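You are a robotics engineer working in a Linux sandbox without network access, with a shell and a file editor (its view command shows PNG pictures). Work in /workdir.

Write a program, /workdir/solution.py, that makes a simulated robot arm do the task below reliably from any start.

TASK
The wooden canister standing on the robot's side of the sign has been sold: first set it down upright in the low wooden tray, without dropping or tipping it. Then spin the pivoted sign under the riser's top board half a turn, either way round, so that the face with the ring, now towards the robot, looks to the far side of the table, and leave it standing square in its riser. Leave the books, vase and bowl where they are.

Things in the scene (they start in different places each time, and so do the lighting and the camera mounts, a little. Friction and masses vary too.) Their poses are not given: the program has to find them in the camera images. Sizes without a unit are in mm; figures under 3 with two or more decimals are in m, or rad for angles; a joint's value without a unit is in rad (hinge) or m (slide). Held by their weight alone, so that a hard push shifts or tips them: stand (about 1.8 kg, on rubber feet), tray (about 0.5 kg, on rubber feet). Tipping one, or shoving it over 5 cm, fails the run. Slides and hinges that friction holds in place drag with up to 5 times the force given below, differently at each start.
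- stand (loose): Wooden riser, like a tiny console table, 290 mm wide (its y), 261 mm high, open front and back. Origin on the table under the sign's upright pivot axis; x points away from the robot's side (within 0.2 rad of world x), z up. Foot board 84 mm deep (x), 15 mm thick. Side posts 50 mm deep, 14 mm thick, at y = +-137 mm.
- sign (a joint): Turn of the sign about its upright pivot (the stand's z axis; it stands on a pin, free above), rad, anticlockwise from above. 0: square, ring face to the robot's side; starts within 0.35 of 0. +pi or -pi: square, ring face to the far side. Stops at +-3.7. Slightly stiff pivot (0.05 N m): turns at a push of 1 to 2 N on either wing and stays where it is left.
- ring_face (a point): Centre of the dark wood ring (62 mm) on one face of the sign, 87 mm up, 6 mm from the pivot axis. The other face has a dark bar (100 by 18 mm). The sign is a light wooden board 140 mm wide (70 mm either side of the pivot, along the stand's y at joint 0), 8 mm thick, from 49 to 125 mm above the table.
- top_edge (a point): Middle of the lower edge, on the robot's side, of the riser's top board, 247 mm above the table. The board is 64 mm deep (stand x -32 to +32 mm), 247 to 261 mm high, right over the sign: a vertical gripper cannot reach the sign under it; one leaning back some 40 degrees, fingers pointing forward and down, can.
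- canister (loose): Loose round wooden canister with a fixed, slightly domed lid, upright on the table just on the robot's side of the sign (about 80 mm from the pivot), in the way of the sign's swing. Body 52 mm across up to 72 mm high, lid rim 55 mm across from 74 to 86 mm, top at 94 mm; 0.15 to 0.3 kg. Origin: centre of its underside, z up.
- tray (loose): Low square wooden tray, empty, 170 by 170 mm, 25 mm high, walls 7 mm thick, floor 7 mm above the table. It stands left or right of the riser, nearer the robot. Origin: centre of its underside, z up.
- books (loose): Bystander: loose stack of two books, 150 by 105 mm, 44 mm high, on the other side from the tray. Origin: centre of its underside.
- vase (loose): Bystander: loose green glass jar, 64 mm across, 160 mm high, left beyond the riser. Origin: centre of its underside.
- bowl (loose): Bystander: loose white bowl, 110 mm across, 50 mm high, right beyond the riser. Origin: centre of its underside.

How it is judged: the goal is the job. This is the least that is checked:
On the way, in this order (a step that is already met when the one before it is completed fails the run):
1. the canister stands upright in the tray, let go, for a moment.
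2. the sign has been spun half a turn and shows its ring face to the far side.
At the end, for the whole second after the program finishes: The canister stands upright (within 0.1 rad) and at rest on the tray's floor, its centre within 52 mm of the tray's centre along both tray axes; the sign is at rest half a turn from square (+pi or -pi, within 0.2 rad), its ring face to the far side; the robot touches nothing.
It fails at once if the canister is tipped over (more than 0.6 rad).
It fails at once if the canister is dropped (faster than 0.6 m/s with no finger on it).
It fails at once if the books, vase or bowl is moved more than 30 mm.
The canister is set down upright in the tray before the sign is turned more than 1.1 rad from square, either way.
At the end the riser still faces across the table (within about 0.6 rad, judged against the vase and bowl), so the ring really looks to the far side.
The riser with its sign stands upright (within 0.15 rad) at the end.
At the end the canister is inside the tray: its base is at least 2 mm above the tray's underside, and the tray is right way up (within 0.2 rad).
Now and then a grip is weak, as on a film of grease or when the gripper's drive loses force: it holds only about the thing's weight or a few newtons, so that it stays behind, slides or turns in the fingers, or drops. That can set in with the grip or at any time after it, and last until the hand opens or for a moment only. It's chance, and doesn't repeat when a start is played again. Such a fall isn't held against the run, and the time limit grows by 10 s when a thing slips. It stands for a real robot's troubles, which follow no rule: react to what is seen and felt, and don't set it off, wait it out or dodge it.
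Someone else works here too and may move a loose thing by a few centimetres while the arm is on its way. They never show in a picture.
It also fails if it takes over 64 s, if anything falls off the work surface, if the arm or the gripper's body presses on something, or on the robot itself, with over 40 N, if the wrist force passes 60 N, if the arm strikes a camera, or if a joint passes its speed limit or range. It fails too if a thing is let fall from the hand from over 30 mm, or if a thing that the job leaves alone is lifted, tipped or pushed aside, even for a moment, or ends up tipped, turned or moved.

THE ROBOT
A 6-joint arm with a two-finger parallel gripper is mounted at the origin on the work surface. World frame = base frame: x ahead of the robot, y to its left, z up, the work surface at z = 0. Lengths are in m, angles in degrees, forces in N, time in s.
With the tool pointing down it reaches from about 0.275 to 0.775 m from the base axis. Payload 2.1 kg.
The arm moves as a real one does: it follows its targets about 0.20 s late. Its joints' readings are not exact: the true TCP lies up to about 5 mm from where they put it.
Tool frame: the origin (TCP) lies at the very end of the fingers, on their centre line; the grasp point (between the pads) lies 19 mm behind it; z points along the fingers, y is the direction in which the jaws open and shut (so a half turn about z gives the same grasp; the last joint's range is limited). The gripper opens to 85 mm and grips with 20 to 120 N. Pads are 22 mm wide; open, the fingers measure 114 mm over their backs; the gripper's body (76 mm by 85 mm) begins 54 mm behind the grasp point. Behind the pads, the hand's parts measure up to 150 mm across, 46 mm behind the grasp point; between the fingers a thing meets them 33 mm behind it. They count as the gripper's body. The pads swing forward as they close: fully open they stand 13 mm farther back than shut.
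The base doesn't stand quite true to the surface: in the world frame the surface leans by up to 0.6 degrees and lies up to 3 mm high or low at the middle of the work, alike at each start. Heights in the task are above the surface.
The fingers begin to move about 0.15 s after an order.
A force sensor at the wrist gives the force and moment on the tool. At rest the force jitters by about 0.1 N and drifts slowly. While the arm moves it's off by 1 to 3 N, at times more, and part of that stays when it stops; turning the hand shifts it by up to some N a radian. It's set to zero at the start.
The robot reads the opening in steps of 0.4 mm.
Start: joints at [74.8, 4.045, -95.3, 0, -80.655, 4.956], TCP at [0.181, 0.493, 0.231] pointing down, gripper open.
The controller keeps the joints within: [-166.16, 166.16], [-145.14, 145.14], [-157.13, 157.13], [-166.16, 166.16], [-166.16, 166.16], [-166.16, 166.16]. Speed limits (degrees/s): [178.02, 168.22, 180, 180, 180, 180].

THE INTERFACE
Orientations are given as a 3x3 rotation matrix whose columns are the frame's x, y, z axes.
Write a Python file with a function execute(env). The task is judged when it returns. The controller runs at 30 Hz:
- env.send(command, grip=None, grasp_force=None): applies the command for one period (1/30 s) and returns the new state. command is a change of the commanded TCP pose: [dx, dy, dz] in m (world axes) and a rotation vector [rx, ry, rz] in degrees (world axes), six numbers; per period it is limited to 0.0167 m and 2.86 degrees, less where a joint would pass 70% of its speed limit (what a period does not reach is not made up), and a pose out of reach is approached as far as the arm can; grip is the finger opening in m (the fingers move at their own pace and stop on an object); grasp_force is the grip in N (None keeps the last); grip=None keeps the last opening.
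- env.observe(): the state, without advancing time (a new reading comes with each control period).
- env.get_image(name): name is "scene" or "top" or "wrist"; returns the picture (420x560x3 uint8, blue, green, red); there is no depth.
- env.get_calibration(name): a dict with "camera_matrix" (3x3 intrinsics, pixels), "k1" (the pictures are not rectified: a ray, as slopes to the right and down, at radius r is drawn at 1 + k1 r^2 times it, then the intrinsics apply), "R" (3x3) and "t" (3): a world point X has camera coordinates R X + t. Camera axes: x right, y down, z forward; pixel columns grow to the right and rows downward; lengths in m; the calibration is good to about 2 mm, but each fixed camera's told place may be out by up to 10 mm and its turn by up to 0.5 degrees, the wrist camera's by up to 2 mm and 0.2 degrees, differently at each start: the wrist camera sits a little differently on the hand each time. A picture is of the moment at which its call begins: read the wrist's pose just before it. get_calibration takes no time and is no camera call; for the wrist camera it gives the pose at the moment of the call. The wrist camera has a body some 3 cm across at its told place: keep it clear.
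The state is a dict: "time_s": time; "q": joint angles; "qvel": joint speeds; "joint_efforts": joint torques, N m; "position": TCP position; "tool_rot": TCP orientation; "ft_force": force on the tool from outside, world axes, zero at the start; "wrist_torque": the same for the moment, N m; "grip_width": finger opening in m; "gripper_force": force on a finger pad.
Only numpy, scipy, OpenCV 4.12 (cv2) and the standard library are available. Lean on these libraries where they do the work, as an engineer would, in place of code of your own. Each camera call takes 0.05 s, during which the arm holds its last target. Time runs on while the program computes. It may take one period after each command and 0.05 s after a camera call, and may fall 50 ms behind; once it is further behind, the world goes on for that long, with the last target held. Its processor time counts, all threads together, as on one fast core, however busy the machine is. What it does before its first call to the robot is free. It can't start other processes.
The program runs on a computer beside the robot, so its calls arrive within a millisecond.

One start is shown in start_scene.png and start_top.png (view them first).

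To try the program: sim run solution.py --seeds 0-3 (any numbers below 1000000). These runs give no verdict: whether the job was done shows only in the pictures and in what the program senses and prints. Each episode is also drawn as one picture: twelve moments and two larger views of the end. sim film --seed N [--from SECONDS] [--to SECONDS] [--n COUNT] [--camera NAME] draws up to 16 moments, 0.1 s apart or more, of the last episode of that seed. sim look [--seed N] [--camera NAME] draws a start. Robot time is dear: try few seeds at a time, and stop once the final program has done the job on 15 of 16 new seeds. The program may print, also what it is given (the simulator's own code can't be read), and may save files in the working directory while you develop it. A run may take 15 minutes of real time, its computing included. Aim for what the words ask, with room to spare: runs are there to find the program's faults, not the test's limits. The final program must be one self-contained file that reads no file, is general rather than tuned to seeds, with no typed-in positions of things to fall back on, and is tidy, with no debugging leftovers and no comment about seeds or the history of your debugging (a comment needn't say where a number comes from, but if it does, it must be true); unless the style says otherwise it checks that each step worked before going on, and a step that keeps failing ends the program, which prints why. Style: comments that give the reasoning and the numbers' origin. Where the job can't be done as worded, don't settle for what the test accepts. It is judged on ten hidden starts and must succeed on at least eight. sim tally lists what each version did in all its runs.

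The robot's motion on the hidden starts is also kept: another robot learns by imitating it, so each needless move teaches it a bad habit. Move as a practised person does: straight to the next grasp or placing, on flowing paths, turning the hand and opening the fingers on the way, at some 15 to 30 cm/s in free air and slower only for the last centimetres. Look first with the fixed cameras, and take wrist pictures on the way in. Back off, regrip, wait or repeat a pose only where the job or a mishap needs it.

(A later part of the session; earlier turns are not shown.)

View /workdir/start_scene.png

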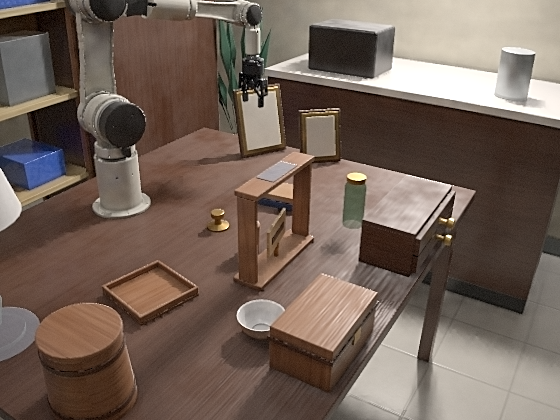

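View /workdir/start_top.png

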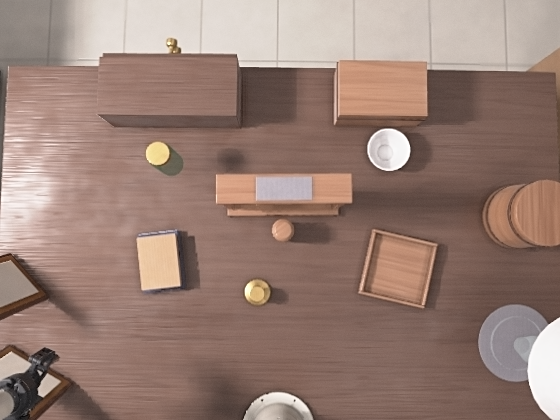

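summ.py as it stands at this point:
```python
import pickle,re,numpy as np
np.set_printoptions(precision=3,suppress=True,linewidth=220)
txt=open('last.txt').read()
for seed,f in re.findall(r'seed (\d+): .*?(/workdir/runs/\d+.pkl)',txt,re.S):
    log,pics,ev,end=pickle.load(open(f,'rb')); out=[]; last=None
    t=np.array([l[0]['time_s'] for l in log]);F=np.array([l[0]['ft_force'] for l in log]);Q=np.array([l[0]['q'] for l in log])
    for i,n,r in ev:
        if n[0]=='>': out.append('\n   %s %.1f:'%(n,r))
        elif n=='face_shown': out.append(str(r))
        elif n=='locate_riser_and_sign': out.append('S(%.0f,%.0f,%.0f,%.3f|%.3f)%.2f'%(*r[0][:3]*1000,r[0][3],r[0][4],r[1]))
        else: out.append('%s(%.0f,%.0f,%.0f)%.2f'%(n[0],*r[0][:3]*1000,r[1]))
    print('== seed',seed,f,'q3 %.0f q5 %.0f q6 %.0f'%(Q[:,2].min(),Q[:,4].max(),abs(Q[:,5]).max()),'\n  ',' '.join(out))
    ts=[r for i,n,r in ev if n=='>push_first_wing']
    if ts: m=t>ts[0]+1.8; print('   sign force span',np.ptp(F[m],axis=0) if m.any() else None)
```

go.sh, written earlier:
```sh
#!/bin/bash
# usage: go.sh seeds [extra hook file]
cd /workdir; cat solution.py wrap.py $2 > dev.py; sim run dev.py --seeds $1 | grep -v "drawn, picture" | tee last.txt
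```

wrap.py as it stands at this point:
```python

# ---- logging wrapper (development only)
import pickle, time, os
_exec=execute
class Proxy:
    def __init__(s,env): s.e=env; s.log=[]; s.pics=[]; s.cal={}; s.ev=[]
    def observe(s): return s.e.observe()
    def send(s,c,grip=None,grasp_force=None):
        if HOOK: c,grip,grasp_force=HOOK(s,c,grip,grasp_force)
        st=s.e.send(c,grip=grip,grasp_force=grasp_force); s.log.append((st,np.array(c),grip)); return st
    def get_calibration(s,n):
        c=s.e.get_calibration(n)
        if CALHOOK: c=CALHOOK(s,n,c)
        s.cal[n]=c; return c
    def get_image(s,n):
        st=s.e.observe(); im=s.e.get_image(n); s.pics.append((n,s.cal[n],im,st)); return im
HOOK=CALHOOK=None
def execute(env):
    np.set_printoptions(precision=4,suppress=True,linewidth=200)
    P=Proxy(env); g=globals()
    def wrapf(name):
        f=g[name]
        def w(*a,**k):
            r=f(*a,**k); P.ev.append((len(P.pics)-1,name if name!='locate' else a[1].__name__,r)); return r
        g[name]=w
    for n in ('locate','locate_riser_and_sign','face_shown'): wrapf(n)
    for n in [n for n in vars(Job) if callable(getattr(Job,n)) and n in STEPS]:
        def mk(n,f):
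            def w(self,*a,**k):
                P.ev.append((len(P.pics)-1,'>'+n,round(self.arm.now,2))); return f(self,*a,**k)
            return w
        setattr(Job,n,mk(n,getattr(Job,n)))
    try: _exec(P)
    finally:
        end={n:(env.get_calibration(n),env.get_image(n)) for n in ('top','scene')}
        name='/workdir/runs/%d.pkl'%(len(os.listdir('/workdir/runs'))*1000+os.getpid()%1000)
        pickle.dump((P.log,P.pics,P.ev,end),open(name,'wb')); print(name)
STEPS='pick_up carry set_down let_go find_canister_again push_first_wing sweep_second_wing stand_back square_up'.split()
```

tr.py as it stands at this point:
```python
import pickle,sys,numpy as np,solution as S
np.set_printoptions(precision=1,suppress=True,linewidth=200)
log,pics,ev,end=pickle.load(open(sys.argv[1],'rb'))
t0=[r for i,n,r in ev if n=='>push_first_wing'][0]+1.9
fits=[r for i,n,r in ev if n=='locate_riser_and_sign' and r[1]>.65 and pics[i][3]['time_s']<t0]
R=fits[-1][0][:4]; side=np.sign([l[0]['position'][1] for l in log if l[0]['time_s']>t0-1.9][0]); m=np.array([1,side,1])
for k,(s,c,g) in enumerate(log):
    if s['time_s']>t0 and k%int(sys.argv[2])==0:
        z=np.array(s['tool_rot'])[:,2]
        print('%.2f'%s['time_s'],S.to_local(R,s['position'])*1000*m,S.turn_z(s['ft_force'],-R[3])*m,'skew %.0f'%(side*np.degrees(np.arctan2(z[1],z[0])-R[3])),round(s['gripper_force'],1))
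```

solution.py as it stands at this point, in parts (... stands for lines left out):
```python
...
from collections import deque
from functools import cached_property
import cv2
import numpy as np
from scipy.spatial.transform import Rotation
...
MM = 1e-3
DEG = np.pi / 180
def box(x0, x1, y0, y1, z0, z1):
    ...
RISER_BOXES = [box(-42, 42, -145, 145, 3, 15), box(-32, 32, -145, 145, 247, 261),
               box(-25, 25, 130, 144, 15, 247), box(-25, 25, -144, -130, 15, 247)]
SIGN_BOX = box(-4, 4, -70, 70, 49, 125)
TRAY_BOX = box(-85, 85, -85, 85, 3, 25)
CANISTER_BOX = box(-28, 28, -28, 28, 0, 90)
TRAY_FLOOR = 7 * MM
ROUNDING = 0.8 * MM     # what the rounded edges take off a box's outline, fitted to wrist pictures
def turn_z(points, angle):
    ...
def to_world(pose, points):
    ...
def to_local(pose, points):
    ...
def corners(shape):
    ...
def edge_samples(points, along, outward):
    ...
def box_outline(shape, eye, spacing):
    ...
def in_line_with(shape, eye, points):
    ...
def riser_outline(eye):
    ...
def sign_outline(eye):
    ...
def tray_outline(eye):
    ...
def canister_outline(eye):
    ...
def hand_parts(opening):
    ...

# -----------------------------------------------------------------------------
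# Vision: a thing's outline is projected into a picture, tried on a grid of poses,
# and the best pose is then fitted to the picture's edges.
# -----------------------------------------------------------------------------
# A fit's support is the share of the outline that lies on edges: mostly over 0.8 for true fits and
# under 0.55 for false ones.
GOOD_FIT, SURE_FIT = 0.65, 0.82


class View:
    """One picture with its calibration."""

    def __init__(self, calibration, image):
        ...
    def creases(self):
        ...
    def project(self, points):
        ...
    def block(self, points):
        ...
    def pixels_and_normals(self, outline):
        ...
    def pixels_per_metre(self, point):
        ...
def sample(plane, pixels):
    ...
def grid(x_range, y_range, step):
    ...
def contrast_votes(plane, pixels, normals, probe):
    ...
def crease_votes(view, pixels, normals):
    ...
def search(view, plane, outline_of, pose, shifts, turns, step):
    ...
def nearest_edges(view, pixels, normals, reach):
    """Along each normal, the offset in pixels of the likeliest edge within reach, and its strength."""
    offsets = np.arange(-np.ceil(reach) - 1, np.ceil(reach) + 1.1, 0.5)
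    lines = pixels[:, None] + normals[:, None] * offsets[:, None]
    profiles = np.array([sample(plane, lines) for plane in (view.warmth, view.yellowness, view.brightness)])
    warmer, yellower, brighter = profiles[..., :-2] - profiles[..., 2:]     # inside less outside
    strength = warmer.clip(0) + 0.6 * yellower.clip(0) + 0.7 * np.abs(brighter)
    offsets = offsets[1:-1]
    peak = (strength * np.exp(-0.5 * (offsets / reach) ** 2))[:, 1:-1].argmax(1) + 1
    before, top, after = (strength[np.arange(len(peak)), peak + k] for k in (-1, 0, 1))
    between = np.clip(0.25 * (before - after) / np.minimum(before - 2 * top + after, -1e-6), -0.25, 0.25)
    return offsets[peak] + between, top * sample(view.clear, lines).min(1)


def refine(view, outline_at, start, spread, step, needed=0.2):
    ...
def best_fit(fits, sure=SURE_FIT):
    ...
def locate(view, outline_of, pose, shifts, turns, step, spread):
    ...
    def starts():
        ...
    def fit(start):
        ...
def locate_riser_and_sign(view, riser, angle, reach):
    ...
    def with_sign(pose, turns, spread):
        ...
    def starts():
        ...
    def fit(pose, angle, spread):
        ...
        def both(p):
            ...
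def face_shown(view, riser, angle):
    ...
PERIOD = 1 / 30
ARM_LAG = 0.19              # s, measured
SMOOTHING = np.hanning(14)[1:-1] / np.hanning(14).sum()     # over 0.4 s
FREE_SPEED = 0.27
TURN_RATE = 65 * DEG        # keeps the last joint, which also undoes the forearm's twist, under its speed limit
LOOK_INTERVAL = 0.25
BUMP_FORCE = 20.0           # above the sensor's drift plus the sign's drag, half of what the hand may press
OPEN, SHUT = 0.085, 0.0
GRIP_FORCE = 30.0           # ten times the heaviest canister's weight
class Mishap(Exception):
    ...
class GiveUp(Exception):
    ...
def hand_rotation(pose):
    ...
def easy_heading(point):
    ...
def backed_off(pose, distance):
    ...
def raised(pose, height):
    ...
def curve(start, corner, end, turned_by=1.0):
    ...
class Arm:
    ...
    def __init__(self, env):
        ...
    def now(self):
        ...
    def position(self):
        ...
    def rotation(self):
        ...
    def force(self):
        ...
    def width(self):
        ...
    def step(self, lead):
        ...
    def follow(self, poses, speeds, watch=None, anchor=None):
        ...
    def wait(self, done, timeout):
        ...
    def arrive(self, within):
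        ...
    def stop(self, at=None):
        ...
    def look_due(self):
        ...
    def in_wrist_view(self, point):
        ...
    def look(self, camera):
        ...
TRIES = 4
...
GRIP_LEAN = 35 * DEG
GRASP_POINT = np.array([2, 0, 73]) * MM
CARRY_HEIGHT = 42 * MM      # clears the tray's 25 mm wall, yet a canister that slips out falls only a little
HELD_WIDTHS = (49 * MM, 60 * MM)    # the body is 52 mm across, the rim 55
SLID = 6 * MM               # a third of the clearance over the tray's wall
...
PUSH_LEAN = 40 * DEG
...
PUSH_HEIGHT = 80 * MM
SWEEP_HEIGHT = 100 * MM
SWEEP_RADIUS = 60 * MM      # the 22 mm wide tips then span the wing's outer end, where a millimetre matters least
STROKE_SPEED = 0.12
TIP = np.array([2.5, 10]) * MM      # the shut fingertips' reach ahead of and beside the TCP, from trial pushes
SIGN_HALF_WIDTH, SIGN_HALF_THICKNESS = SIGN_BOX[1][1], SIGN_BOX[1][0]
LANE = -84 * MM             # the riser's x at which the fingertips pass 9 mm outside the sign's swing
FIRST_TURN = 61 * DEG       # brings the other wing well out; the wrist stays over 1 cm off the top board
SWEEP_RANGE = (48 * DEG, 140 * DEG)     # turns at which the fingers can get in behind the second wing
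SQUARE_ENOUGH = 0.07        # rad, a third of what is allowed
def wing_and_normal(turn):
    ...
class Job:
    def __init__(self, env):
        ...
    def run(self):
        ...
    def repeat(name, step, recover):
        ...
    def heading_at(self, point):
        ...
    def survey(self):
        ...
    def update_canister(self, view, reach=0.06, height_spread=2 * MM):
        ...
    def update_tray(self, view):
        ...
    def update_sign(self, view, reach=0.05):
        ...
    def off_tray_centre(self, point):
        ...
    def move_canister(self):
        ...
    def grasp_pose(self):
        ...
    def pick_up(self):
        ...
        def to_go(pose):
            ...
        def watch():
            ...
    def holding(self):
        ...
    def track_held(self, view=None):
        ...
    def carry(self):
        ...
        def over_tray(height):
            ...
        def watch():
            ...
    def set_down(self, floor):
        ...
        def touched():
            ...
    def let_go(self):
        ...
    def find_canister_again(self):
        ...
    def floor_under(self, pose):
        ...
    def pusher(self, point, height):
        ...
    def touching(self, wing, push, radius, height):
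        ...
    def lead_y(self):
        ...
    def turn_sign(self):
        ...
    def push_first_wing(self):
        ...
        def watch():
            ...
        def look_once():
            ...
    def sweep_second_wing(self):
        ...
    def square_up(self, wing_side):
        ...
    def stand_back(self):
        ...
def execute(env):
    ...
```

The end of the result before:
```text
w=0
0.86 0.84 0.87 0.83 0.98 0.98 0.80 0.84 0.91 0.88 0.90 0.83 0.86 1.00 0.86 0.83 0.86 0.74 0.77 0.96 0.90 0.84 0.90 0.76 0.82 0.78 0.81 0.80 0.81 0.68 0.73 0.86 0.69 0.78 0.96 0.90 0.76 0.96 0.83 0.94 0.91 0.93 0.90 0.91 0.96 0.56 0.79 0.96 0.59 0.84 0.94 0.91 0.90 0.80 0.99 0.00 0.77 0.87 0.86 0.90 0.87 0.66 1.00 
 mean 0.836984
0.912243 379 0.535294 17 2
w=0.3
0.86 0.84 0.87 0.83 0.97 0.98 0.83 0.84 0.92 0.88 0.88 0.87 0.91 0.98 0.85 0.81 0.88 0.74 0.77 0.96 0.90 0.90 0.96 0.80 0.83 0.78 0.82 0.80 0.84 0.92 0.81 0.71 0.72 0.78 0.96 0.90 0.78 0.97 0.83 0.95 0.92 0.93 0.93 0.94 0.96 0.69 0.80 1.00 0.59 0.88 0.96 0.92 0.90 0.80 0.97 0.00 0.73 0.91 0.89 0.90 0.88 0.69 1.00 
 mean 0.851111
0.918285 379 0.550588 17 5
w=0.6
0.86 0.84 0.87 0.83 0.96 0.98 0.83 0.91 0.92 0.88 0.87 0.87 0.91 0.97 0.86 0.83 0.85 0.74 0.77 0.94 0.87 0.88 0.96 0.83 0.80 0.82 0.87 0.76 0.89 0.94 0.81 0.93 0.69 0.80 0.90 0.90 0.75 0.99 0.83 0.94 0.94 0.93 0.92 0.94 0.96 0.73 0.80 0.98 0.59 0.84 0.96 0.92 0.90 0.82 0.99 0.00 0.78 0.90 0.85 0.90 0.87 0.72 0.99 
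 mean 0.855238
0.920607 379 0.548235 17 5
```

```bash
cd /workdir; sed -i 's/+ 0.6 \* yellower/+ 0.5 * yellower/' solution.py; grep -n "yellower" solution.py; sed -n '/^# The job/,$p' solution.py
```

```text
151:        # Hue, which neither shade nor glare changes: the sign is yellower than the riser and the table.
249:    warmer, yellower, brighter = profiles[..., :-2] - profiles[..., 2:]     # inside less outside
250:    strength = warmer.clip(0) + 0.5 * yellower.clip(0) + 0.7 * np.abs(brighter)
# The job.
# -----------------------------------------------------------------------------
TRIES = 4

# Leaning 35 degrees keeps the camera, 79 mm off the hand's axis, over 2 cm short of the top board.
# The grasp point goes just under the lid's rim (74 to 86 mm up), the widest part, which then lies
# well inside the pads while the lid stays 6 mm off the palm.
GRIP_LEAN = 35 * DEG
GRASP_POINT = np.array([2, 0, 73]) * MM
CARRY_HEIGHT = 42 * MM      # clears the tray's 25 mm wall, yet a canister that slips out falls only a little
HELD_WIDTHS = (49 * MM, 60 * MM)    # the body is 52 mm across, the rim 55
SLID = 6 * MM               # a third of the clearance over the tray's wall

# For the sign the hand leans 40 degrees (more nears the wrist's singularity) and is rolled a quarter
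# turn, so that the camera travels beside it, well under the top board.
PUSH_LEAN = 40 * DEG
# The push is low because it tends to tip the riser: at worst the pivot drags with 5 N, and it takes
# some 8 N at this height. The sweep goes mostly along the riser and is higher, so that the wing's
# upper corner meets the fingers' smooth sides and cannot catch in the links behind them.
PUSH_HEIGHT = 80 * MM
SWEEP_HEIGHT = 100 * MM
SWEEP_RADIUS = 60 * MM      # the 22 mm wide tips then span the wing's outer end, where a millimetre matters least
STROKE_SPEED = 0.12
TIP = np.array([2.5, 10]) * MM      # the shut fingertips' reach ahead of and beside the TCP, from trial pushes
SIGN_HALF_WIDTH, SIGN_HALF_THICKNESS = SIGN_BOX[1][1], SIGN_BOX[1][0]
LANE = -84 * MM             # the riser's x at which the fingertips pass 9 mm outside the sign's swing
FIRST_TURN = 61 * DEG       # brings the other wing well out; the wrist stays over 1 cm off the top board
SWEEP_RANGE = (48 * DEG, 140 * DEG)     # turns at which the fingers can get in behind the second wing
SQUARE_ENOUGH = 0.07        # rad, a third of what is allowed


def wing_and_normal(turn):
    """Direction of the wing that is pushed first, and of the push on it, once the sign has turned so far."""
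    return np.array([np.sin(turn), np.cos(turn)]), np.array([np.cos(turn), -np.sin(turn)])


class Job:
    def __init__(self, env):
        self.arm = Arm(env)
        self.riser = self.canister = self.tray = None
        self.side = 1           # +1 if the tray is to the left of the riser, -1 if to the right
        self.held = None        # the canister's origin in the tool frame, as it was gripped
        self.slide = 0.0        # how far it has since sunk in the fingers
        self.turn = 0.0         # how far the sign has gone, the way it is being turned
        self.extra_push = 0.0   # what a finishing push has been seen to lack

    def run(self):
        self.survey()
        self.repeat("put the canister in the tray", self.move_canister, self.find_canister_again)
        self.repeat("turn the sign", self.turn_sign, self.stand_back)

    @staticmethod
    def repeat(name, step, recover):
        for attempt in range(TRIES):
            try:
                if attempt:
                    recover()
                return step()
            except Mishap as mishap:
                print(f"While trying to {name}: {mishap}.")
        raise GiveUp(f"{TRIES} tries to {name} failed, as told above")

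    def heading_at(self, point):
        """The easy heading, but before the riser within 16 degrees of square to it, to keep clear of the board."""
        leeway = np.interp(abs(to_local(self.riser, point)[1]), [0.1, 0.25], [16 * DEG, 35 * DEG])
        return np.clip(easy_heading(point), self.riser[3] - leeway, self.riser[3] + leeway)

    # --- Looking. The searches span 5 to 6 cm: a fixed camera's error, or a thing that someone moved. ---

    def survey(self):
        """Find the three things from above: the riser anywhere within reach ahead, the others from it."""
        spread = [0.02, 0.02, 0.001, 0.1]
        for _ in range(TRIES):
            view = self.arm.look("top")
            self.riser, riser_fit = locate(view, riser_outline, np.zeros(4), grid((0.4, 0.78), (-0.2, 0.2), 0.008),
                                           np.arange(-4, 5) * 0.06, 0.008, spread)
            before_sign = np.r_[to_world(self.riser, np.array([-0.08, 0, 0])), 0]
            self.canister, canister_fit = locate(view, canister_outline, before_sign,
                                                 grid((-0.05, 0.02), (-0.06, 0.06), 0.003), [0], 0.003, spread)
            trays = [locate(view, tray_outline, self.riser * [1, 1, 0, 0], grid((-0.32, 0), flank, 0.01),
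                            np.arange(-5, 5) * 9 * DEG, 0.01, spread) for flank in ((0.12, 0.44), (-0.44, -0.12))]
            self.tray, tray_fit = max(trays, key=lambda found: found[1])
            self.side = np.sign(to_local(self.riser, self.tray[:3])[1])
            fits = {"riser": riser_fit, "canister": canister_fit, "tray": tray_fit}
            if min(fits.values()) > GOOD_FIT:
                return
        raise GiveUp(f"the top camera does not show the {min(fits, key=fits.get)}")

    def update_canister(self, view, reach=0.06, height_spread=2 * MM):
        pose, fit = locate(view, canister_outline, self.canister, grid((-reach, reach), (-reach, reach), 0.0025),
                           [0], 0.0025, [0.01, 0.01, height_spread, 0.001])
        if fit > GOOD_FIT:
            self.canister = pose
        return fit > GOOD_FIT

    def update_tray(self, view):
        view.block(to_world(self.canister, corners(CANISTER_BOX)))
        pose, fit = locate(view, tray_outline, self.tray, grid((-0.06, 0.06), (-0.06, 0.06), 0.006),
                           np.arange(-2, 3) * 0.1, 0.006, [0.01, 0.01, 0.002, 0.1])
        if fit > GOOD_FIT:
            self.tray = pose
        return fit > GOOD_FIT

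    def update_sign(self, view, reach=0.05):
        """Of the two angles that give the same outline, the one nearer to the expected is taken."""
        found, fit = locate_riser_and_sign(view, self.riser, -self.side * self.turn, reach)
        if fit > GOOD_FIT:
            self.riser, self.turn = found[:4], -self.side * found[4]
        return fit > GOOD_FIT

    def off_tray_centre(self, point):
        """The distance along whichever of the tray's axes it is greater."""
        return np.abs(to_local(self.tray, point[:3])[:2]).max()

    # --- The canister ---

    def move_canister(self):
        if self.off_tray_centre(self.canister) > 40 * MM:       # 52 mm are allowed
            self.pick_up()
            self.carry()
            self.set_down(self.tray[2] + TRAY_FLOOR)
            self.let_go()
            view = self.arm.look("wrist")
            if not self.update_canister(view, 0.02):
                raise Mishap("the canister is not seen standing where it was let go")
            self.update_tray(view)
            if self.off_tray_centre(self.canister) > 40 * MM:
                raise Mishap("the canister stands too far from the tray's centre")

    def grasp_pose(self):
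        heading = self.heading_at(self.canister[:3])
        pads = np.r_[self.canister[:3] + turn_z(GRASP_POINT, heading), heading, GRIP_LEAN, 0]
        return backed_off(pads, -19 * MM)       # the TCP is this far beyond the grasp point

    def pick_up(self):
        arm = self.arm
        seen = False

        def to_go(pose):
            return np.linalg.norm(self.grasp_pose()[:3] - pose[:3])

        def watch():
            nonlocal seen
            before = self.canister
            if arm.look_due() and arm.in_wrist_view(self.canister[:3] + [0, 0, 0.06]):
                view = arm.look("wrist")
                if self.update_canister(view):
                    seen = True
                    if arm.in_wrist_view(self.riser[:3] + [0, 0, 0.06]):
                        view.block(to_world(self.canister, corners(CANISTER_BOX)))
                        self.update_sign(view)
            # The fingertips pass the lid, with 15 mm to spare either side, some 4 cm before the grasp.
            if np.linalg.norm(arm.lead[:3] - grasp[:3] - (before - planned_for)[:3]) < 40 * MM:
                if not seen or np.linalg.norm((self.canister - before)[:2]) > 9 * MM:
                    arm.stop()
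                    raise Mishap("the canister is not where it was expected")

        grasp, planned_for = self.grasp_pose(), self.canister
        corner = backed_off(grasp, np.clip(to_go(arm.lead), 0.07, 0.125))
        # The last of the lean comes late: this near the base, all of it would fold the elbow to its limit.
        lined_up = backed_off(grasp, 0.065) - [0, 0, 0, 0, 6 * DEG, 0]
        way_in = curve(arm.lead, corner, lined_up, turned_by=0.9) + [backed_off(grasp, 0.025), grasp]
        speeds = np.interp([to_go(pose) for pose in way_in], [0, 0.06, 0.16], [0.09, 0.15, FREE_SPEED])
        arm.follow(way_in, speeds, watch, lambda: self.canister * [1, 1, 1, 0])
        arm.arrive(8 * MM)      # the fingers start 0.15 s after the order, by when the hand is there
        arm.opening = SHUT
        arm.wait(lambda: arm.state["gripper_force"] > 0.6 * GRIP_FORCE or arm.width < HELD_WIDTHS[0], 1.0)
        if not self.holding():
            raise Mishap("the fingers missed the canister")
        # The canister still stands on its base here, so this picture is the measure for any later slide.
        self.update_canister(arm.look("wrist"), 0.008, height_spread=0.1 * MM)
        self.held, self.slide = (self.canister[:3] - arm.position) @ arm.rotation, 0.0

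    def holding(self):
        """The fingers close further as soon as the lid's rim is out of them."""
        return self.arm.opening == SHUT and HELD_WIDTHS[0] < self.arm.width < HELD_WIDTHS[1]

    def track_held(self, view=None):
        """Move the canister's pose with the hand; a picture also tells how far it has sunk."""
        as_gripped = np.r_[self.arm.position + self.arm.rotation @ self.held, 0]
        if view:
            pose, fit = locate(view, canister_outline, as_gripped, np.outer(np.arange(11), [0, 0, -3 * MM]),
                               [0], 3 * MM, [0.05 * MM, 0.05 * MM, 0.01, 0.001])
            if fit > GOOD_FIT:
                self.slide = max(0.0, as_gripped[2] - pose[2])
        self.canister = as_gripped - [0, 0, self.slide, 0]

    def carry(self):
        """Bring the canister to just above the tray's floor."""
        arm = self.arm
        offset = turn_z(arm.position - self.canister[:3], -arm.lead[3])
        heading = self.heading_at(self.tray[:3])
        self.tray[2] = self.riser[2]        # the table's height as the wrist camera has found it

        def over_tray(height):
            return np.r_[self.tray[:3] + turn_z(offset + [0, 0, height], heading), heading, GRIP_LEAN, 0]

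        def watch():
            if not self.holding():
                arm.stop()
                raise Mishap("the canister slipped out of the fingers")
            view = arm.look("wrist") if arm.look_due() else None
            self.track_held(view)
            if view and arm.in_wrist_view(self.tray[:3] + turn_z(np.array([0.06, 0, 0.025]), heading)):
                self.update_tray(view)
            # A failing grip is best renewed on the table, if the hand can still stop 1 cm short of the tray.
            weak = self.slide > SLID or arm.state["gripper_force"] < 0.4 * GRIP_FORCE
            if weak and self.off_tray_centre(self.canister[:3] + arm.sent_position - arm.position) > 122 * MM:
                arm.stop()
                raise Mishap("the grip on the canister is failing")

        # Straight up first: should the canister stay behind, the fingers leave it standing.
        lifted = raised(arm.lead, CARRY_HEIGHT)
        arm.follow([lifted], 0.14, watch)
        # Bow away from the riser's post where need be, and start down once the tray's wall is passed.
        arrival = over_tray(CARRY_HEIGHT)
        middle = to_local(self.riser, (lifted[:3] + arrival[:3]) / 2)
        middle[0] = min(middle[0], -0.11)
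        inside = arrival + (lifted - arrival) * min(1, 0.03 / np.linalg.norm((lifted - arrival)[:3]))
        path = (curve(lifted, to_world(self.riser, middle), inside)
                + curve(inside, arrival, over_tray(TRAY_FLOOR + 5 * MM)))
        speeds = np.r_[np.full(20, 0.25), np.linspace(0.18, 0.07, 20)]
        arm.follow(path, speeds, watch, lambda: np.r_[self.tray[:3] + [0, 0, self.slide], 0])

    def set_down(self, floor):
        """Lower the canister, the last 5 mm at a creep, until the floor is felt.

        A weak grip slides before it feels anything, so the move also ends 7 mm past the floor's height.
        """
        arm = self.arm
        forces = deque(maxlen=8)

        def touched():
            self.track_held()
            forces.append(arm.force[2])
            return forces[-1] - min(forces) > 4.0 or not self.holding()     # a quick rise, beyond its weight

        self.track_held()
        on_floor = raised(arm.lead, floor - self.canister[2] + arm.position[2] - arm.lead[2])
        near = raised(on_floor, min(5 * MM, arm.lead[2] - on_floor[2]))
        if arm.follow([near, raised(on_floor, -7 * MM)], [0.1, 0.025], touched) or arm.wait(touched, 0.4):
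            arm.stop(at=arm.position)
        self.canister[2] = floor

    def let_go(self):
        arm = self.arm
        arm.opening = OPEN
        if not arm.wait(lambda: arm.width > 60 * MM, 1.5):
            raise GiveUp("the fingers do not open")
        arm.follow([backed_off(arm.lead, 0.075)], 0.18)

    def find_canister_again(self):
        """Put the canister down if it is still in the hand, draw back and look where it stands."""
        arm = self.arm
        if self.holding():
            arm.arrive(3 * MM)
            self.track_held(arm.look("wrist"))
            self.set_down(self.floor_under(self.canister))
        if arm.opening == SHUT or np.linalg.norm(arm.lead[:3] - self.grasp_pose()[:3]) < 0.07:
            self.let_go()
        arm.arrive(10 * MM)
        view = arm.look("wrist")
        self.canister[2] = self.floor_under(self.canister)
        if not self.update_canister(view, 0.09, height_spread=5 * MM):
            raise Mishap("the canister is not seen standing upright")
        self.update_tray(view)

    def floor_under(self, pose):
        return self.tray[2] + TRAY_FLOOR if self.off_tray_centre(pose) < 85 * MM else self.riser[2]

    # --- The sign. Points are (x, y) in the riser's frame, mirrored so that +y is the tray's side. ---

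    def pusher(self, point, height):
        """The hand pose with the TCP at a point, the camera on the side away from the tray."""
        place = to_world(self.riser, np.array([point[0], self.side * point[1], height]))
        return np.r_[place, self.heading_at(place), PUSH_LEAN, self.side * np.pi / 2]

    def touching(self, wing, push, radius, height):
        """The hand pose at which the fingertips, centred `radius` out along a wing, just touch its face."""
        face = radius * wing - SIGN_HALF_THICKNESS * push
        skew = self.side * (self.pusher(face, height)[3] - self.riser[3])
        ahead, beside = turn_z(np.r_[push, 0], -skew)[:2]
        return self.pusher(face - push * (TIP @ np.abs([ahead, beside])), height)

    def lead_y(self):
        return self.side * to_local(self.riser, self.arm.lead[:3])[1]

    def turn_sign(self):
        if self.turn < SWEEP_RANGE[0]:
            self.push_first_wing()
        wing_pushed = 1
        if self.turn < SWEEP_RANGE[1]:
            self.sweep_second_wing()
        elif abs(self.turn - np.pi) > SQUARE_ENOUGH:
            wing_pushed = np.sign(np.pi - self.turn)
            self.square_up(wing_pushed)
        self.stand_back()
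        short = np.pi - self.turn
        if abs(short) > SQUARE_ENOUGH:
            self.extra_push += np.clip(wing_pushed * short * SWEEP_RADIUS, -6 * MM, 6 * MM) if abs(short) < 0.25 else 0
            raise Mishap(f"the sign stands {abs(short):.2f} rad off half a turn")

    def push_first_wing(self):
        """Push the wing on the tray's side away, then draw back and round the other wing's end."""
        arm = self.arm
        seen = False

        def watch():
            if arm.look_due() and arm.in_wrist_view(to_world(self.riser, np.array([0, self.side * 0.03, 0.087]))):
                self.update_sign(arm.look("wrist"))

        def look_once():
            nonlocal seen
            if not seen and arm.look_due() and to_local(self.riser, arm.position)[0] < 0:
                seen = self.update_sign(arm.look("wrist"), reach=0)

        arm.opening = SHUT
        # 45 mm short of the pivot the tips are 1.5 cm from a wing that starts 0.35 rad towards them.
        ready = self.pusher([-0.045, 0.063], PUSH_HEIGHT)
        way_in = curve(arm.lead, self.pusher([-0.105, 0.063], 0.125), ready, turned_by=0.95)
        arm.follow(way_in, np.interp(np.arange(20), [10, 19], [FREE_SPEED, STROKE_SPEED]), watch, lambda: self.riser)
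        # The fingers slide inwards along the wing as it turns, which keeps the hand from going deep.
        arm.follow([self.touching(*wing_and_normal(turn), radius, PUSH_HEIGHT) for turn, radius in
                    zip(np.linspace(0, FIRST_TURN, 8), np.linspace(0.063, 0.047, 8))], STROKE_SPEED)
        self.turn, seen = FIRST_TURN - 4 * DEG, False       # the running mean rounds the stroke's end off
        arm.wait(lambda: False, 0.12)
        arm.follow([self.pusher([LANE, -0.008], SWEEP_HEIGHT)], 0.2)
        arm.follow([self.pusher([LANE, -0.05], SWEEP_HEIGHT)], 0.16, look_once)
        if not seen or self.turn < SWEEP_RANGE[0]:
            raise Mishap("the first push was not seen to bring the other wing out")

    def sweep_second_wing(self):
        """Go in behind the wing that stands out and take it round the near side to square."""
        arm = self.arm
        # Up to a quarter turn the wing's end bears on the fingers' side, where friction can jam it. So the
        # fingers start 16 degrees behind it, travel with it on its own arc and slip a little outwards.
        turns = np.linspace(min(self.turn, 90 * DEG) - 16 * DEG, 90 * DEG, 7)
        beside_end = [-SIGN_HALF_WIDTH * wing + SIGN_HALF_THICKNESS * normal + [overlap, -TIP[1]]
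                      for (wing, normal), overlap in zip(map(wing_and_normal, turns), np.linspace(0.014, 0.01, 7))]
        on_face = [self.touching(*-np.array(wing_and_normal(turn)), SWEEP_RADIUS, SWEEP_HEIGHT)
                   for turn in np.linspace(100 * DEG, np.pi, 9)]
        way_in = [[LANE + 0.008, beside_end[0][1] - 0.003], beside_end[0] - [0, 0.003]]
        arm.follow([self.pusher(point, SWEEP_HEIGHT) for point in way_in], 0.15)
        arm.follow([self.pusher(point, SWEEP_HEIGHT) for point in beside_end[1:]] + on_face, STROKE_SPEED)
        self.turn = np.pi
        arm.arrive(3 * MM)

    def square_up(self, wing_side):
        """Push home whichever wing of a nearly square sign still stands out."""
        wing, push = np.array([0, wing_side]), np.array([1, 0])
        home = self.touching(wing, push, SWEEP_RADIUS, SWEEP_HEIGHT)
        home[:3] += turn_z(np.array([self.extra_push, 0, 0]), self.riser[3])
        self.arm.follow([self.pusher([x, wing_side * SWEEP_RADIUS], SWEEP_HEIGHT) for x in (LANE, -0.03)] + [home],
                        [0.2, STROKE_SPEED, 0.06])
        self.turn = np.pi
        self.arm.arrive(3 * MM)

    def stand_back(self):
        """Draw the hand out of the sign's swing, and measure the sign from before the tray-side wing."""
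        arm = self.arm
        # Nearly level: drawn back along the fingers, the links would rise into the top board.
        lane_y = self.lead_y()
        path = [self.pusher([LANE, y], SWEEP_HEIGHT + 0.015) for y in (lane_y, np.clip(lane_y, 0.03, 0.07))]
        arm.follow(path, 0.18)
        arm.arrive(15 * MM)
        view = arm.look("wrist")
        if not self.update_sign(view):
            raise Mishap("the wrist camera does not show the sign")
        # The outline is the same after half a turn; the face towards the robot tells the two apart.
        face = face_shown(view, self.riser, -self.side * self.turn)
        if face and abs(np.cos(self.turn)) > 0.7 and (face == "ring") != (np.cos(self.turn) > 0):
            self.turn += np.pi if face == "bar" else -np.pi


def execute(env):
    try:
        Job(env).run()
        print("The canister stands in the tray and the sign shows its ring to the far side.")
    except GiveUp as reason:
        print(f"Giving up: {reason}.")
```

```bash
cd /workdir; python3 - <<'E'
s=open('solution.py').read()
def rep(a,b):
    global s
    assert a in s,a
    s=s.replace(a,b)
rep("GOOD_FIT, SURE_FIT = 0.65, 0.82","GOOD_FIT, SURE_FIT = 0.65, 0.8")
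a=s.index("    def move_canister(self):"); b=s.index("    def holding(self):")
s=s[:a]+'''    def move_canister(self):
        if self.off_tray_centre(self.canister) < CENTRED:       # it may have slipped out just where it belongs
            return
        self.reach_for_canister()
        self.grip()
        self.carry()
        self.set_down(self.tray[2] + TRAY_FLOOR)
        self.let_go()
        view = self.arm.look("wrist")
        if not self.update_canister(view, 0.02):
            raise Mishap("the canister is not seen standing where it was let go")
        self.update_tray(view)
        if self.off_tray_centre(self.canister) > CENTRED:
            raise Mishap("the canister stands too far from the tray's centre")

    def grasp_pose(self):
        heading = self.heading_at(self.canister[:3])
        pads = np.r_[self.canister[:3] + turn_z(GRASP_POINT, heading), heading, GRIP_LEAN, 0]
        return backed_off(pads, -19 * MM)       # the TCP is this far beyond the grasp point

    def short_of_grasp(self, pose):
        return np.linalg.norm(self.grasp_pose()[:3] - pose[:3])

    def reach_for_canister(self):
        """Curve in and end along the fingers, following the canister in the wrist pictures."""
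        arm, grasp = self.arm, self.grasp_pose()
        if self.short_of_grasp(arm.lead) < ROUND_LID:       # renewing a grip: the fingers are still in place
            arm.follow([grasp], 0.08)
            return
        seen = False

        def watch():
            nonlocal seen
            before, committed = self.canister, self.short_of_grasp(arm.lead) < ROUND_LID
            if arm.look_due() and arm.in_wrist_view(self.canister[:3] + [0, 0, 0.06]):
                view = arm.look("wrist")
                if self.update_canister(view):
                    seen = True
                    if arm.in_wrist_view(self.riser[:3] + [0, 0, 0.06]):
                        view.block(to_world(self.canister, corners(CANISTER_BOX)))
                        self.update_sign(view)
            # The open fingers have 15 mm to spare either side of the lid; a late jump needs a fresh approach.
            if committed and (not seen or np.linalg.norm((self.canister - before)[:2]) > 9 * MM):
                arm.stop()
                raise Mishap("the canister is not where it was expected")

        corner = backed_off(grasp, np.clip(self.short_of_grasp(arm.lead), 0.07, 0.125))
        # The last of the lean comes late: this near the base, all of it would fold the elbow to its limit.
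        lined_up = backed_off(grasp, 0.065) - [0, 0, 0, 0, 6 * DEG, 0]
        path = curve(arm.lead, corner, lined_up, turned_by=0.9) + [backed_off(grasp, 0.025), grasp]
        speeds = np.interp([self.short_of_grasp(pose) for pose in path], [0, 0.06, 0.16], [0.09, 0.15, FREE_SPEED])
        arm.follow(path, speeds, watch, lambda: self.canister * [1, 1, 1, 0])

    def grip(self):
        arm = self.arm
        arm.arrive(8 * MM)      # the fingers start 0.15 s after the order, by when the hand is there
        arm.opening = SHUT
        arm.wait(lambda: arm.state["gripper_force"] > 0.6 * GRIP_FORCE or arm.width < HELD_WIDTHS[0], 0.8)
        if not self.holding():
            raise Mishap("the fingers missed the canister")
        # The canister still stands on its base here, so this picture is the measure for any later slide.
        self.update_canister(arm.look("wrist"), 0.008, height_spread=0.1 * MM)
        self.held, self.slide = (self.canister[:3] - arm.position) @ arm.rotation, 0.0

'''+s[b:]
a=s.index("    def let_go(self):"); b=s.index("    def floor_under")
s=s[:a]+'''    def open_fingers(self):
        self.arm.opening = OPEN
        if not self.arm.wait(lambda: self.arm.width > HELD_WIDTHS[1], 1.5):
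            raise GiveUp("the fingers do not open")

    def let_go(self):
        self.open_fingers()
        self.arm.follow([backed_off(self.arm.lead, 0.075)], 0.18)

    def find_canister_again(self):
        """Put the canister down if it is still in the hand; otherwise draw back and look where it stands."""
        arm = self.arm
        if self.holding():
            arm.arrive(3 * MM)
            self.track_held(arm.look("wrist"))
            self.set_down(self.floor_under(self.canister))
            if self.holding() and self.off_tray_centre(self.canister) > CLEAR_OF_TRAY - 10 * MM:
                self.open_fingers()
                if self.update_canister(arm.look("wrist"), 0.008):
                    return
        if arm.opening == SHUT or self.short_of_grasp(arm.lead) < 0.07:
            self.let_go()
        arm.arrive(10 * MM)
        view = arm.look("wrist")
        self.canister[2] = self.floor_under(self.canister)
        if not self.update_canister(view, 0.09, height_spread=5 * MM):
            raise Mishap("the canister is not seen standing upright")
        self.update_tray(view)

'''+s[b:]
rep("- arm.position) > 122 * MM:","- arm.position) > CLEAR_OF_TRAY:")
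rep("SLID = 6 * MM ",'''ROUND_LID = 40 * MM         # from this far before the grasp the fingertips are beside the lid
CENTRED = 42 * MM           # from the tray's centre; 52 mm are allowed
CLEAR_OF_TRAY = 122 * MM    # half the tray, half the canister and 1 cm
SLID = 6 * MM ''')
rep("if the hand can still stop 1 cm short of the tray.","if the hand can still stop short of the tray.")
a=s.index("    def push_first_wing(self):"); b=s.index("    def sweep_second_wing")
s=s[:a]+'''    def approach_first_wing(self):
        """Come before the wing on the tray's side, shutting and rolling the hand and looking on the way."""
        arm = self.arm
        seen = False

        def watch():
            nonlocal seen
            if arm.look_due() and arm.in_wrist_view(to_world(self.riser, np.array([0, self.side * 0.03, 0.087]))):
                seen |= self.update_sign(arm.look("wrist"))

        arm.opening = SHUT
        # 45 mm short of the pivot the tips are 1.5 cm from a wing that starts 0.35 rad towards them.
        ready = self.pusher([-0.045, PUSH_RADII[0]], PUSH_HEIGHT)
        path = curve(arm.lead, self.pusher([-0.105, PUSH_RADII[0]], 0.125), ready, turned_by=0.95)
        arm.follow(path, np.interp(np.arange(20), [10, 19], [FREE_SPEED, STROKE_SPEED]), watch, lambda: self.riser)
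        if not arm.wait(lambda: seen or watch(), 0.6):
            raise Mishap("the wrist camera does not show the sign")

    def push_first_wing(self):
        """Push the wing away, then draw back and round the other wing's end, checking the turn on the way."""
        arm = self.arm
        seen = False

        def watch():
            nonlocal seen
            if not seen and arm.look_due() and to_local(self.riser, arm.position)[0] < 0:
                seen = self.update_sign(arm.look("wrist"), reach=0)

        arm.follow([self.touching(*wing_and_normal(turn), radius, PUSH_HEIGHT)
                    for turn, radius in np.linspace([0, PUSH_RADII[0]], [FIRST_TURN, PUSH_RADII[1]], 8)], STROKE_SPEED)
        # The running mean rounds off the reversal. With the lead held a moment that costs only 4 degrees.
        arm.wait(lambda: False, 0.12)
        self.turn = FIRST_TURN - 4 * DEG
        arm.follow([self.pusher([LANE, -0.008], SWEEP_HEIGHT)], 0.2)
        arm.follow([self.pusher([LANE, -0.05], SWEEP_HEIGHT)], 0.16, watch)
        if not seen or self.turn < SWEEP_RANGE[0]:
            raise Mishap("the first push was not seen to bring the other wing out")

'''+s[b:]
rep("            self.push_first_wing()\n","            self.approach_first_wing()\n            self.push_first_wing()\n")
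rep("SWEEP_RADIUS = 60","PUSH_RADII = (63 * MM, 47 * MM)     # sliding inwards as the wing turns keeps the hand from going deep\nSWEEP_RADIUS = 60")
rep('''    def lead_y(self):
        return self.side * to_local(self.riser, self.arm.lead[:3])[1]

''','')
rep("lane_y = self.lead_y()","lane_y = self.side * to_local(self.riser, arm.lead[:3])[1]")
rep('''            self.extra_push += np.clip(wing_pushed * short * SWEEP_RADIUS, -6 * MM, 6 * MM) if abs(short) < 0.25 else 0
''','''            if abs(short) < 0.25:       # a near miss tells by how much the fingertips' place is misjudged
                self.extra_push += np.clip(wing_pushed * short * SWEEP_RADIUS, -6 * MM, 6 * MM)
''')
open('solution.py','w').write(s)
s=open('wrap.py').read()
s=s.replace("'pick_up carry","'reach_for_canister grip approach_first_wing carry")
open('wrap.py','w').write(s)
E
python3 tr.py runs/9770.pkl 3 | sed -n '8,46p'
sed -i "s/>push_first_wing'\]\[0\]+1.9/>push_first_wing'][0]/; s/>t0-1.9\]/>t0]/" tr.py; sed -i 's/ts\[0\]+1.8/ts[0]/' summ.py
./go.sh 1,3,8,9,10,11; python3 summ.py
```

```text
10.68 [-17.8  62.4  81.3] [-1.4  0.2 -0.1] skew -7 0.0
10.78 [-6.  61.1 81.2] [-2.2  1.  -0.7] skew -7 0.0
10.88 [ 5.  58.6 80.9] [-5.1  4.9  0.9] skew -7 2.0
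10.98 [15.1 53.8 80.6] [-4.1  6.2 -0.3] skew -8 2.3
11.08 [23.8 47.3 80.5] [-2.9  7.3 -1.3] skew -8 2.5
11.18 [29.5 41.2 80.5] [-1.7  6.9 -1.3] skew -9 2.5
11.28 [29.7 36.7 80.6] [-0.8  8.  -1.9] skew -9 2.7
11.38 [22.4 32.  81.5] [-1.5  0.8 -1. ] skew -10 0.0
11.48 [ 8.6 25.9 84.3] [-1.9  0.3 -1.6] skew -11 0.0
11.58 [-7.9 19.3 88.2] [-2.3  0.3 -1. ] skew -12 0.0
11.68 [-25.7  12.6  91.8] [-2.1  1.   0. ] skew -13 0.0
11.83 [-50.4   3.2  97.1] [-3.1  0.8 -0.7] skew -14 0.0
11.93 [-62.9  -1.9  99.1] [-1.9  1.1 -0.7] skew -15 0.0
12.03 [-73.6  -9.3 101. ] [-3.3  1.5 -1.1] skew -15 0.0
12.13 [-79.2 -20.3 102.6] [-3.1  1.  -0.9] skew -16 0.0
12.23 [-81.2 -33.9 102.8] [-3.2  0.5 -0.4] skew -16 0.0
12.33 [-80.6 -47.7 102.1] [-3.3  0.1 -0.5] skew -16 0.0
12.43 [-75.5 -59.6 102.3] [-3.8 -0.1 -0.6] skew -16 0.0
12.53 [-66.  -67.1 102.5] [-3.5 -0.6 -0.4] skew -16 0.0
12.63 [-53.4 -70.5 102.5] [-3.5  0.  -0.2] skew -16 0.0
12.73 [-40.9 -70.9 102. ] [-2.9  0.6 -0.5] skew -16 0.0
12.83 [-33.4 -68.7 100.8] [-2.5  0.2 -0.5] skew -16 0.0
12.93 [-32.9 -63.9 100.4] [-2.6  0.3 -1.1] skew -16 0.0
13.03 [-37.  -57.2 101. ] [-4.  -4.2 -3.6] skew -16 2.4
13.13 [-42.8 -48.6 101.4] [-2.5 -2.7 -2.9] skew -16 1.4
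13.23 [-47.8 -38.8 102.3] [-1.8 -2.5 -2.3] skew -16 1.1
13.33 [-51.8 -27.9 102.9] [-1.5 -2.3 -1.6] skew -16 1.1
13.43 [-54.5 -16.4 103.2] [-1.7 -2.7 -0.8] skew -15 1.2
13.53 [-55.8  -4.7 103.2] [-1.2 -3.5 -1.4] skew -15 1.3
13.63 [-55.5   7.  102.8] [-1.3 -4.  -0.9] skew -14 1.7
13.73 [-53.7  18.6 101.9] [-2.1 -4.2  0. ] skew -12 1.6
13.83 [-49.3  29.4 101.3] [-3.  -3.4 -0.5] skew -11 1.5
13.93 [-42.4  38.9 101. ] [-3.3 -3.6 -0.3] skew -10 1.5
14.03 [-33.9  46.9 100.8] [-4.  -3.8 -0.4] skew -9 1.5
14.13 [-24.3  52.9 100.5] [-3.9 -3.5 -0.6] skew -8 1.5
14.23 [-15.3  57.  100.2] [-4.1 -2.7  0. ] skew -8 1.4
14.33 [-9.4 59.1 99.9] [-4.1 -2.6  0.1] skew -8 1.4
14.43 [ -6.9  59.9 100.1] [-4.3 -2.1 -1.9] skew -7 1.4
14.53 [ -6.1  60.1 100.5] [-4.3 -1.4 -2.7] skew -7 1.4
seed 1: ran (17.71 s, 0.41 s of it while the program computed)
  peaks (forces smoothed over 0.04 s; joint_speed as a share of its limit): {'wrist_N': 19.37, 'joint_speed': 0.33}
  printed:
    While trying to turn the sign: the first push was not seen to bring the other wing out.
    The canister stands in the tray and the sign shows its ring to the far side.
    /workdir/runs/15754.pkl
seed 3: ran (16.36 s, 0.28 s of it while the program computed)
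  peaks (forces smoothed over 0.04 s; joint_speed as a share of its limit): {'wrist_N': 18.0, 'joint_speed': 0.36}; upsets: ['tray was moved 25 mm at 3.1 s']
  printed:
    The canister stands in the tray and the sign shows its ring to the far side.
    /workdir/runs/14755.pkl
seed 8: ran (16.67 s, 0.32 s of it while the program computed)
  peaks (forces smoothed over 0.04 s; joint_speed as a share of its limit): {'wrist_N': 16.34, 'joint_speed': 0.34}; upsets: ['tray was moved 16 mm at 6.0 s']
  printed:
    The canister stands in the tray and the sign shows its ring to the far side.
    /workdir/runs/16752.pkl
seed 9: ran (17.12 s, 0.61 s of it while the program computed)
  peaks (forces smoothed over 0.04 s; joint_speed as a share of its limit): {'wrist_N': 11.96, 'joint_speed': 0.36}; upsets: ['tray was moved 22 mm at 6.1 s']
  printed:
    The canister stands in the tray and the sign shows its ring to the far side.
    /workdir/runs/17758.pkl
seed 10: ran (17.84 s, 0.11 s of it while the program computed)
  peaks (forces smoothed over 0.04 s; joint_speed as a share of its limit): {'wrist_N': 23.96, 'joint_speed': 0.23}
  printed:
    While trying to turn the sign: the first push was not seen to bring the other wing out.
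    The canister stands in the tray and the sign shows its ring to the far side.
    /workdir/runs/18384.pkl
seed 11: ran (15.71 s, 0.34 s of it while the program computed)
  peaks (forces smoothed over 0.04 s; joint_speed as a share of its limit): {'wrist_N': 22.5, 'joint_speed': 0.36}
  printed:
    The canister stands in the tray and the sign shows its ring to the far side.
    /workdir/runs/19764.pkl
6 run
== seed 1 /workdir/runs/15754.pkl q3 -143 q5 -12 q6 91 
   r(595,48,0)0.99 c(515,32,0)1.00 t(436,307,-2)1.00 t(588,39,0)0.44 
   >reach_for_canister 0.0: c(518,23,-1)0.93 S(596,40,1,0.159|0.356)0.80 c(519,22,-2)0.97 S(598,40,-2,0.182|0.336)0.86 c(519,22,-2)0.99 S(598,40,-2,0.183|0.330)0.91 c(519,21,-3)1.00 S(598,40,-2,0.185|0.325)0.84 
   >grip 3.5: c(520,21,-3)0.95 
   >carry 4.2: c(519,21,-2)0.90 c(518,21,21)0.90 c(507,46,38)0.85 c(484,104,40)0.90 c(463,166,40)1.00 c(450,230,41)0.85 t(440,294,-2)0.94 c(442,284,37)0.85 t(440,293,-1)1.00 
   >set_down 6.5: 
   >let_go 7.1: c(443,294,6)0.91 t(440,293,-0)0.97 
   >approach_first_wing 7.7: S(599,41,-2,0.183|0.313)0.89 
   >push_first_wing 9.7: S(600,40,-1,0.183|-0.947)0.64 
   >stand_back 11.6: S(596,39,3,0.170|-0.943)0.92 ring 
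   >sweep_second_wing 12.4: 
   >stand_back 15.4: S(598,39,0,0.174|-3.107)0.98 bar
   sign force span [3.551 3.972 2.338]
== seed 3 /workdir/runs/14755.pkl q3 -147 q5 -12 q6 91 
   r(578,-28,0)0.98 c(494,-32,0)1.00 t(550,117,-0)0.41 t(437,-306,-4)1.00 
   >reach_for_canister 0.0: c(491,-23,-1)0.89 c(490,-24,-2)1.00 S(576,-17,-4,0.042|0.099)0.83 c(490,-24,-2)1.00 S(575,-18,-4,0.042|0.139)0.82 c(491,-25,-3)0.92 S(575,-18,-4,0.041|0.131)0.76 
   >grip 3.6: c(491,-25,-3)0.90 
   >carry 4.3: c(491,-25,-2)0.95 c(490,-26,20)0.95 c(486,-53,38)0.95 c(472,-113,39)0.90 c(459,-177,40)0.90 c(448,-241,40)0.95 t(424,-274,-4)0.97 c(439,-289,33)0.95 t(423,-274,-4)1.00 
   >set_down 6.7: 
   >let_go 7.4: c(425,-275,2)0.96 t(423,-274,-4)1.00 
   >approach_first_wing 8.0: S(577,-20,-3,0.040|0.134)0.88 
   >push_first_wing 10.0: S(575,-19,-3,0.040|1.000)0.86 
   >sweep_second_wing 11.8: 
   >stand_back 14.1: S(579,-21,-4,0.040|3.158)0.93 bar
   sign force span [3.64  5.997 3.302]
== seed 8 /workdir/runs/16752.pkl q3 -146 q5 -12 q6 91 
   r(592,32,0)0.94 c(515,21,0)1.00 t(575,24,-0)0.51 t(421,-310,-3)1.00 
   >reach_for_canister 0.0: c(511,28,-1)0.81 S(586,40,0,0.072|0.014)0.62 c(511,28,-1)0.92 S(590,42,-4,0.121|-0.070)0.71 c(511,28,-2)0.93 S(588,42,-4,0.120|-0.043)0.92 c(512,28,-3)0.96 S(588,42,-3,0.120|-0.033)0.90 c(512,28,-4)0.94 S(588,42,-3,0.121|-0.038)0.97 
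   >grip 3.5: c(512,28,-4)0.95 
   >carry 4.3: c(512,27,-2)0.95 c(511,27,20)0.95 c(505,0,38)0.95 c(488,-60,39)0.95 c(471,-122,38)0.90 c(454,-185,38)0.85 c(438,-247,41)1.00 t(430,-290,-3)1.00 c(426,-295,35)1.00 t(430,-290,-4)0.97 
   >set_down 6.9: 
   >let_go 7.6: c(431,-291,2)0.93 t(430,-289,-4)0.97 
   >approach_first_wing 8.3: S(588,41,-3,0.122|-0.037)0.89 
   >push_first_wing 10.3: S(589,41,-3,0.122|1.003)0.81 
   >sweep_second_wing 12.2: 
   >stand_back 14.4: S(588,40,-1,0.122|3.148)0.96 bar
   sign force span [5.51  6.282 3.347]
== seed 9 /workdir/runs/17758.pkl q3 -145 q5 -12 q6 91 
   r(634,-14,0)0.99 c(554,-5,0)0.99 t(628,-11,0)0.50 t(420,-288,0)1.00 
   >reach_for_canister 0.0: c(542,-8,-1)0.85 c(542,-8,-2)0.99 S(633,-14,0,0.102|0.256)0.29 c(541,-8,-3)0.99 S(633,-17,0,0.102|0.027)0.40 c(542,-8,-3)1.00 S(620,-17,0,0.117|-0.841)0.37 c(542,-8,-4)0.98 S(636,-17,0,0.102|-0.015)0.41 
   >grip 3.9: c(542,-10,-4)0.90 
   >carry 4.6: c(542,-10,-3)0.95 c(541,-10,20)0.95 c(530,-35,38)0.90 c(505,-92,40)0.90 c(479,-152,41)0.95 c(453,-212,42)0.90 t(422,-288,0)0.10 c(429,-265,40)0.90 t(391,-301,0)0.92 
   >set_down 7.0: 
   >let_go 7.9: c(392,-299,6)0.74 t(391,-302,-2)0.97 
   >approach_first_wing 8.5: S(619,-12,-0,0.125|-0.273)0.52 S(620,-13,0,0.127|-0.292)0.97 
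   >push_first_wing 10.9: S(620,-14,1,0.126|1.052)0.92 
   >sweep_second_wing 12.6: 
   >stand_back 14.9: S(619,-13,1,0.125|3.110)0.96 bar
   sign force span [ 6.988 10.104  4.108]
== seed 10 /workdir/runs/18384.pkl q3 -143 q5 -12 q6 97 
   r(627,-25,0)0.97 c(545,-25,0)1.00 t(437,314,-4)1.00 t(618,-11,0)0.42 
   >reach_for_canister 0.0: c(544,-21,-2)0.81 c(544,-22,-3)0.94 S(624,-19,-0,-0.145|0.163)0.90 c(544,-23,-4)0.96 S(625,-18,-4,-0.132|0.118)0.95 c(545,-23,-5)0.87 S(625,-19,-4,-0.133|0.126)0.86 
   >grip 3.5: c(545,-23,-5)0.95 
   >carry 4.2: c(545,-23,-4)0.95 c(544,-22,18)0.95 c(537,4,36)0.95 c(517,64,37)0.95 c(497,126,38)0.95 c(477,189,39)0.90 c(457,251,37)0.80 t(433,313,-4)0.88 
   >set_down 6.7: 
   >let_go 7.3: c(435,315,3)0.98 t(433,312,-2)0.97 
   >approach_first_wing 8.0: S(627,-18,-3,-0.135|0.113)0.97 
   >push_first_wing 9.8: S(627,-19,-2,-0.134|-0.890)0.64 
   >stand_back 11.7: S(627,-18,-2,-0.136|-0.887)0.91 ring 
   >sweep_second_wing 12.6: 
   >stand_back 15.6: S(627,-19,-1,-0.137|-3.138)0.96 bar
   sign force span [ 7.779 11.621  4.919]
== seed 11 /workdir/runs/19764.pkl q3 -147 q5 -10 q6 127 
   r(569,-1,0)0.98 c(489,32,0)1.00 t(455,304,-5)1.00 t(523,-151,0)0.45 
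   >reach_for_canister 0.0: c(496,33,-0)0.87 c(497,33,-1)0.88 S(584,40,-1,-0.180|-0.149)0.43 c(497,33,-3)0.96 S(577,1,-5,-0.181|-0.259)0.76 c(498,33,-4)0.96 S(577,2,-5,-0.181|-0.262)0.87 
   >grip 3.4: c(498,32,-4)1.00 
   >carry 4.1: c(497,32,-3)1.00 c(497,32,19)1.00 c(494,60,37)0.95 c(484,122,38)0.95 c(474,186,39)0.95 t(457,305,-5)1.00 c(464,250,38)0.95 t(449,308,-4)0.88 
   >set_down 6.2: 
   >let_go 6.7: c(451,309,3)0.88 t(464,303,-2)0.97 
   >approach_first_wing 7.4: S(579,2,-5,-0.181|-0.231)0.66 
   >push_first_wing 9.3: S(575,5,-4,-0.181|-1.006)0.75 
   >sweep_second_wing 11.2: 
   >stand_back 13.5: S(579,7,-5,-0.181|-3.097)0.85 bar
   sign force span [5.736 7.692 3.974]
```

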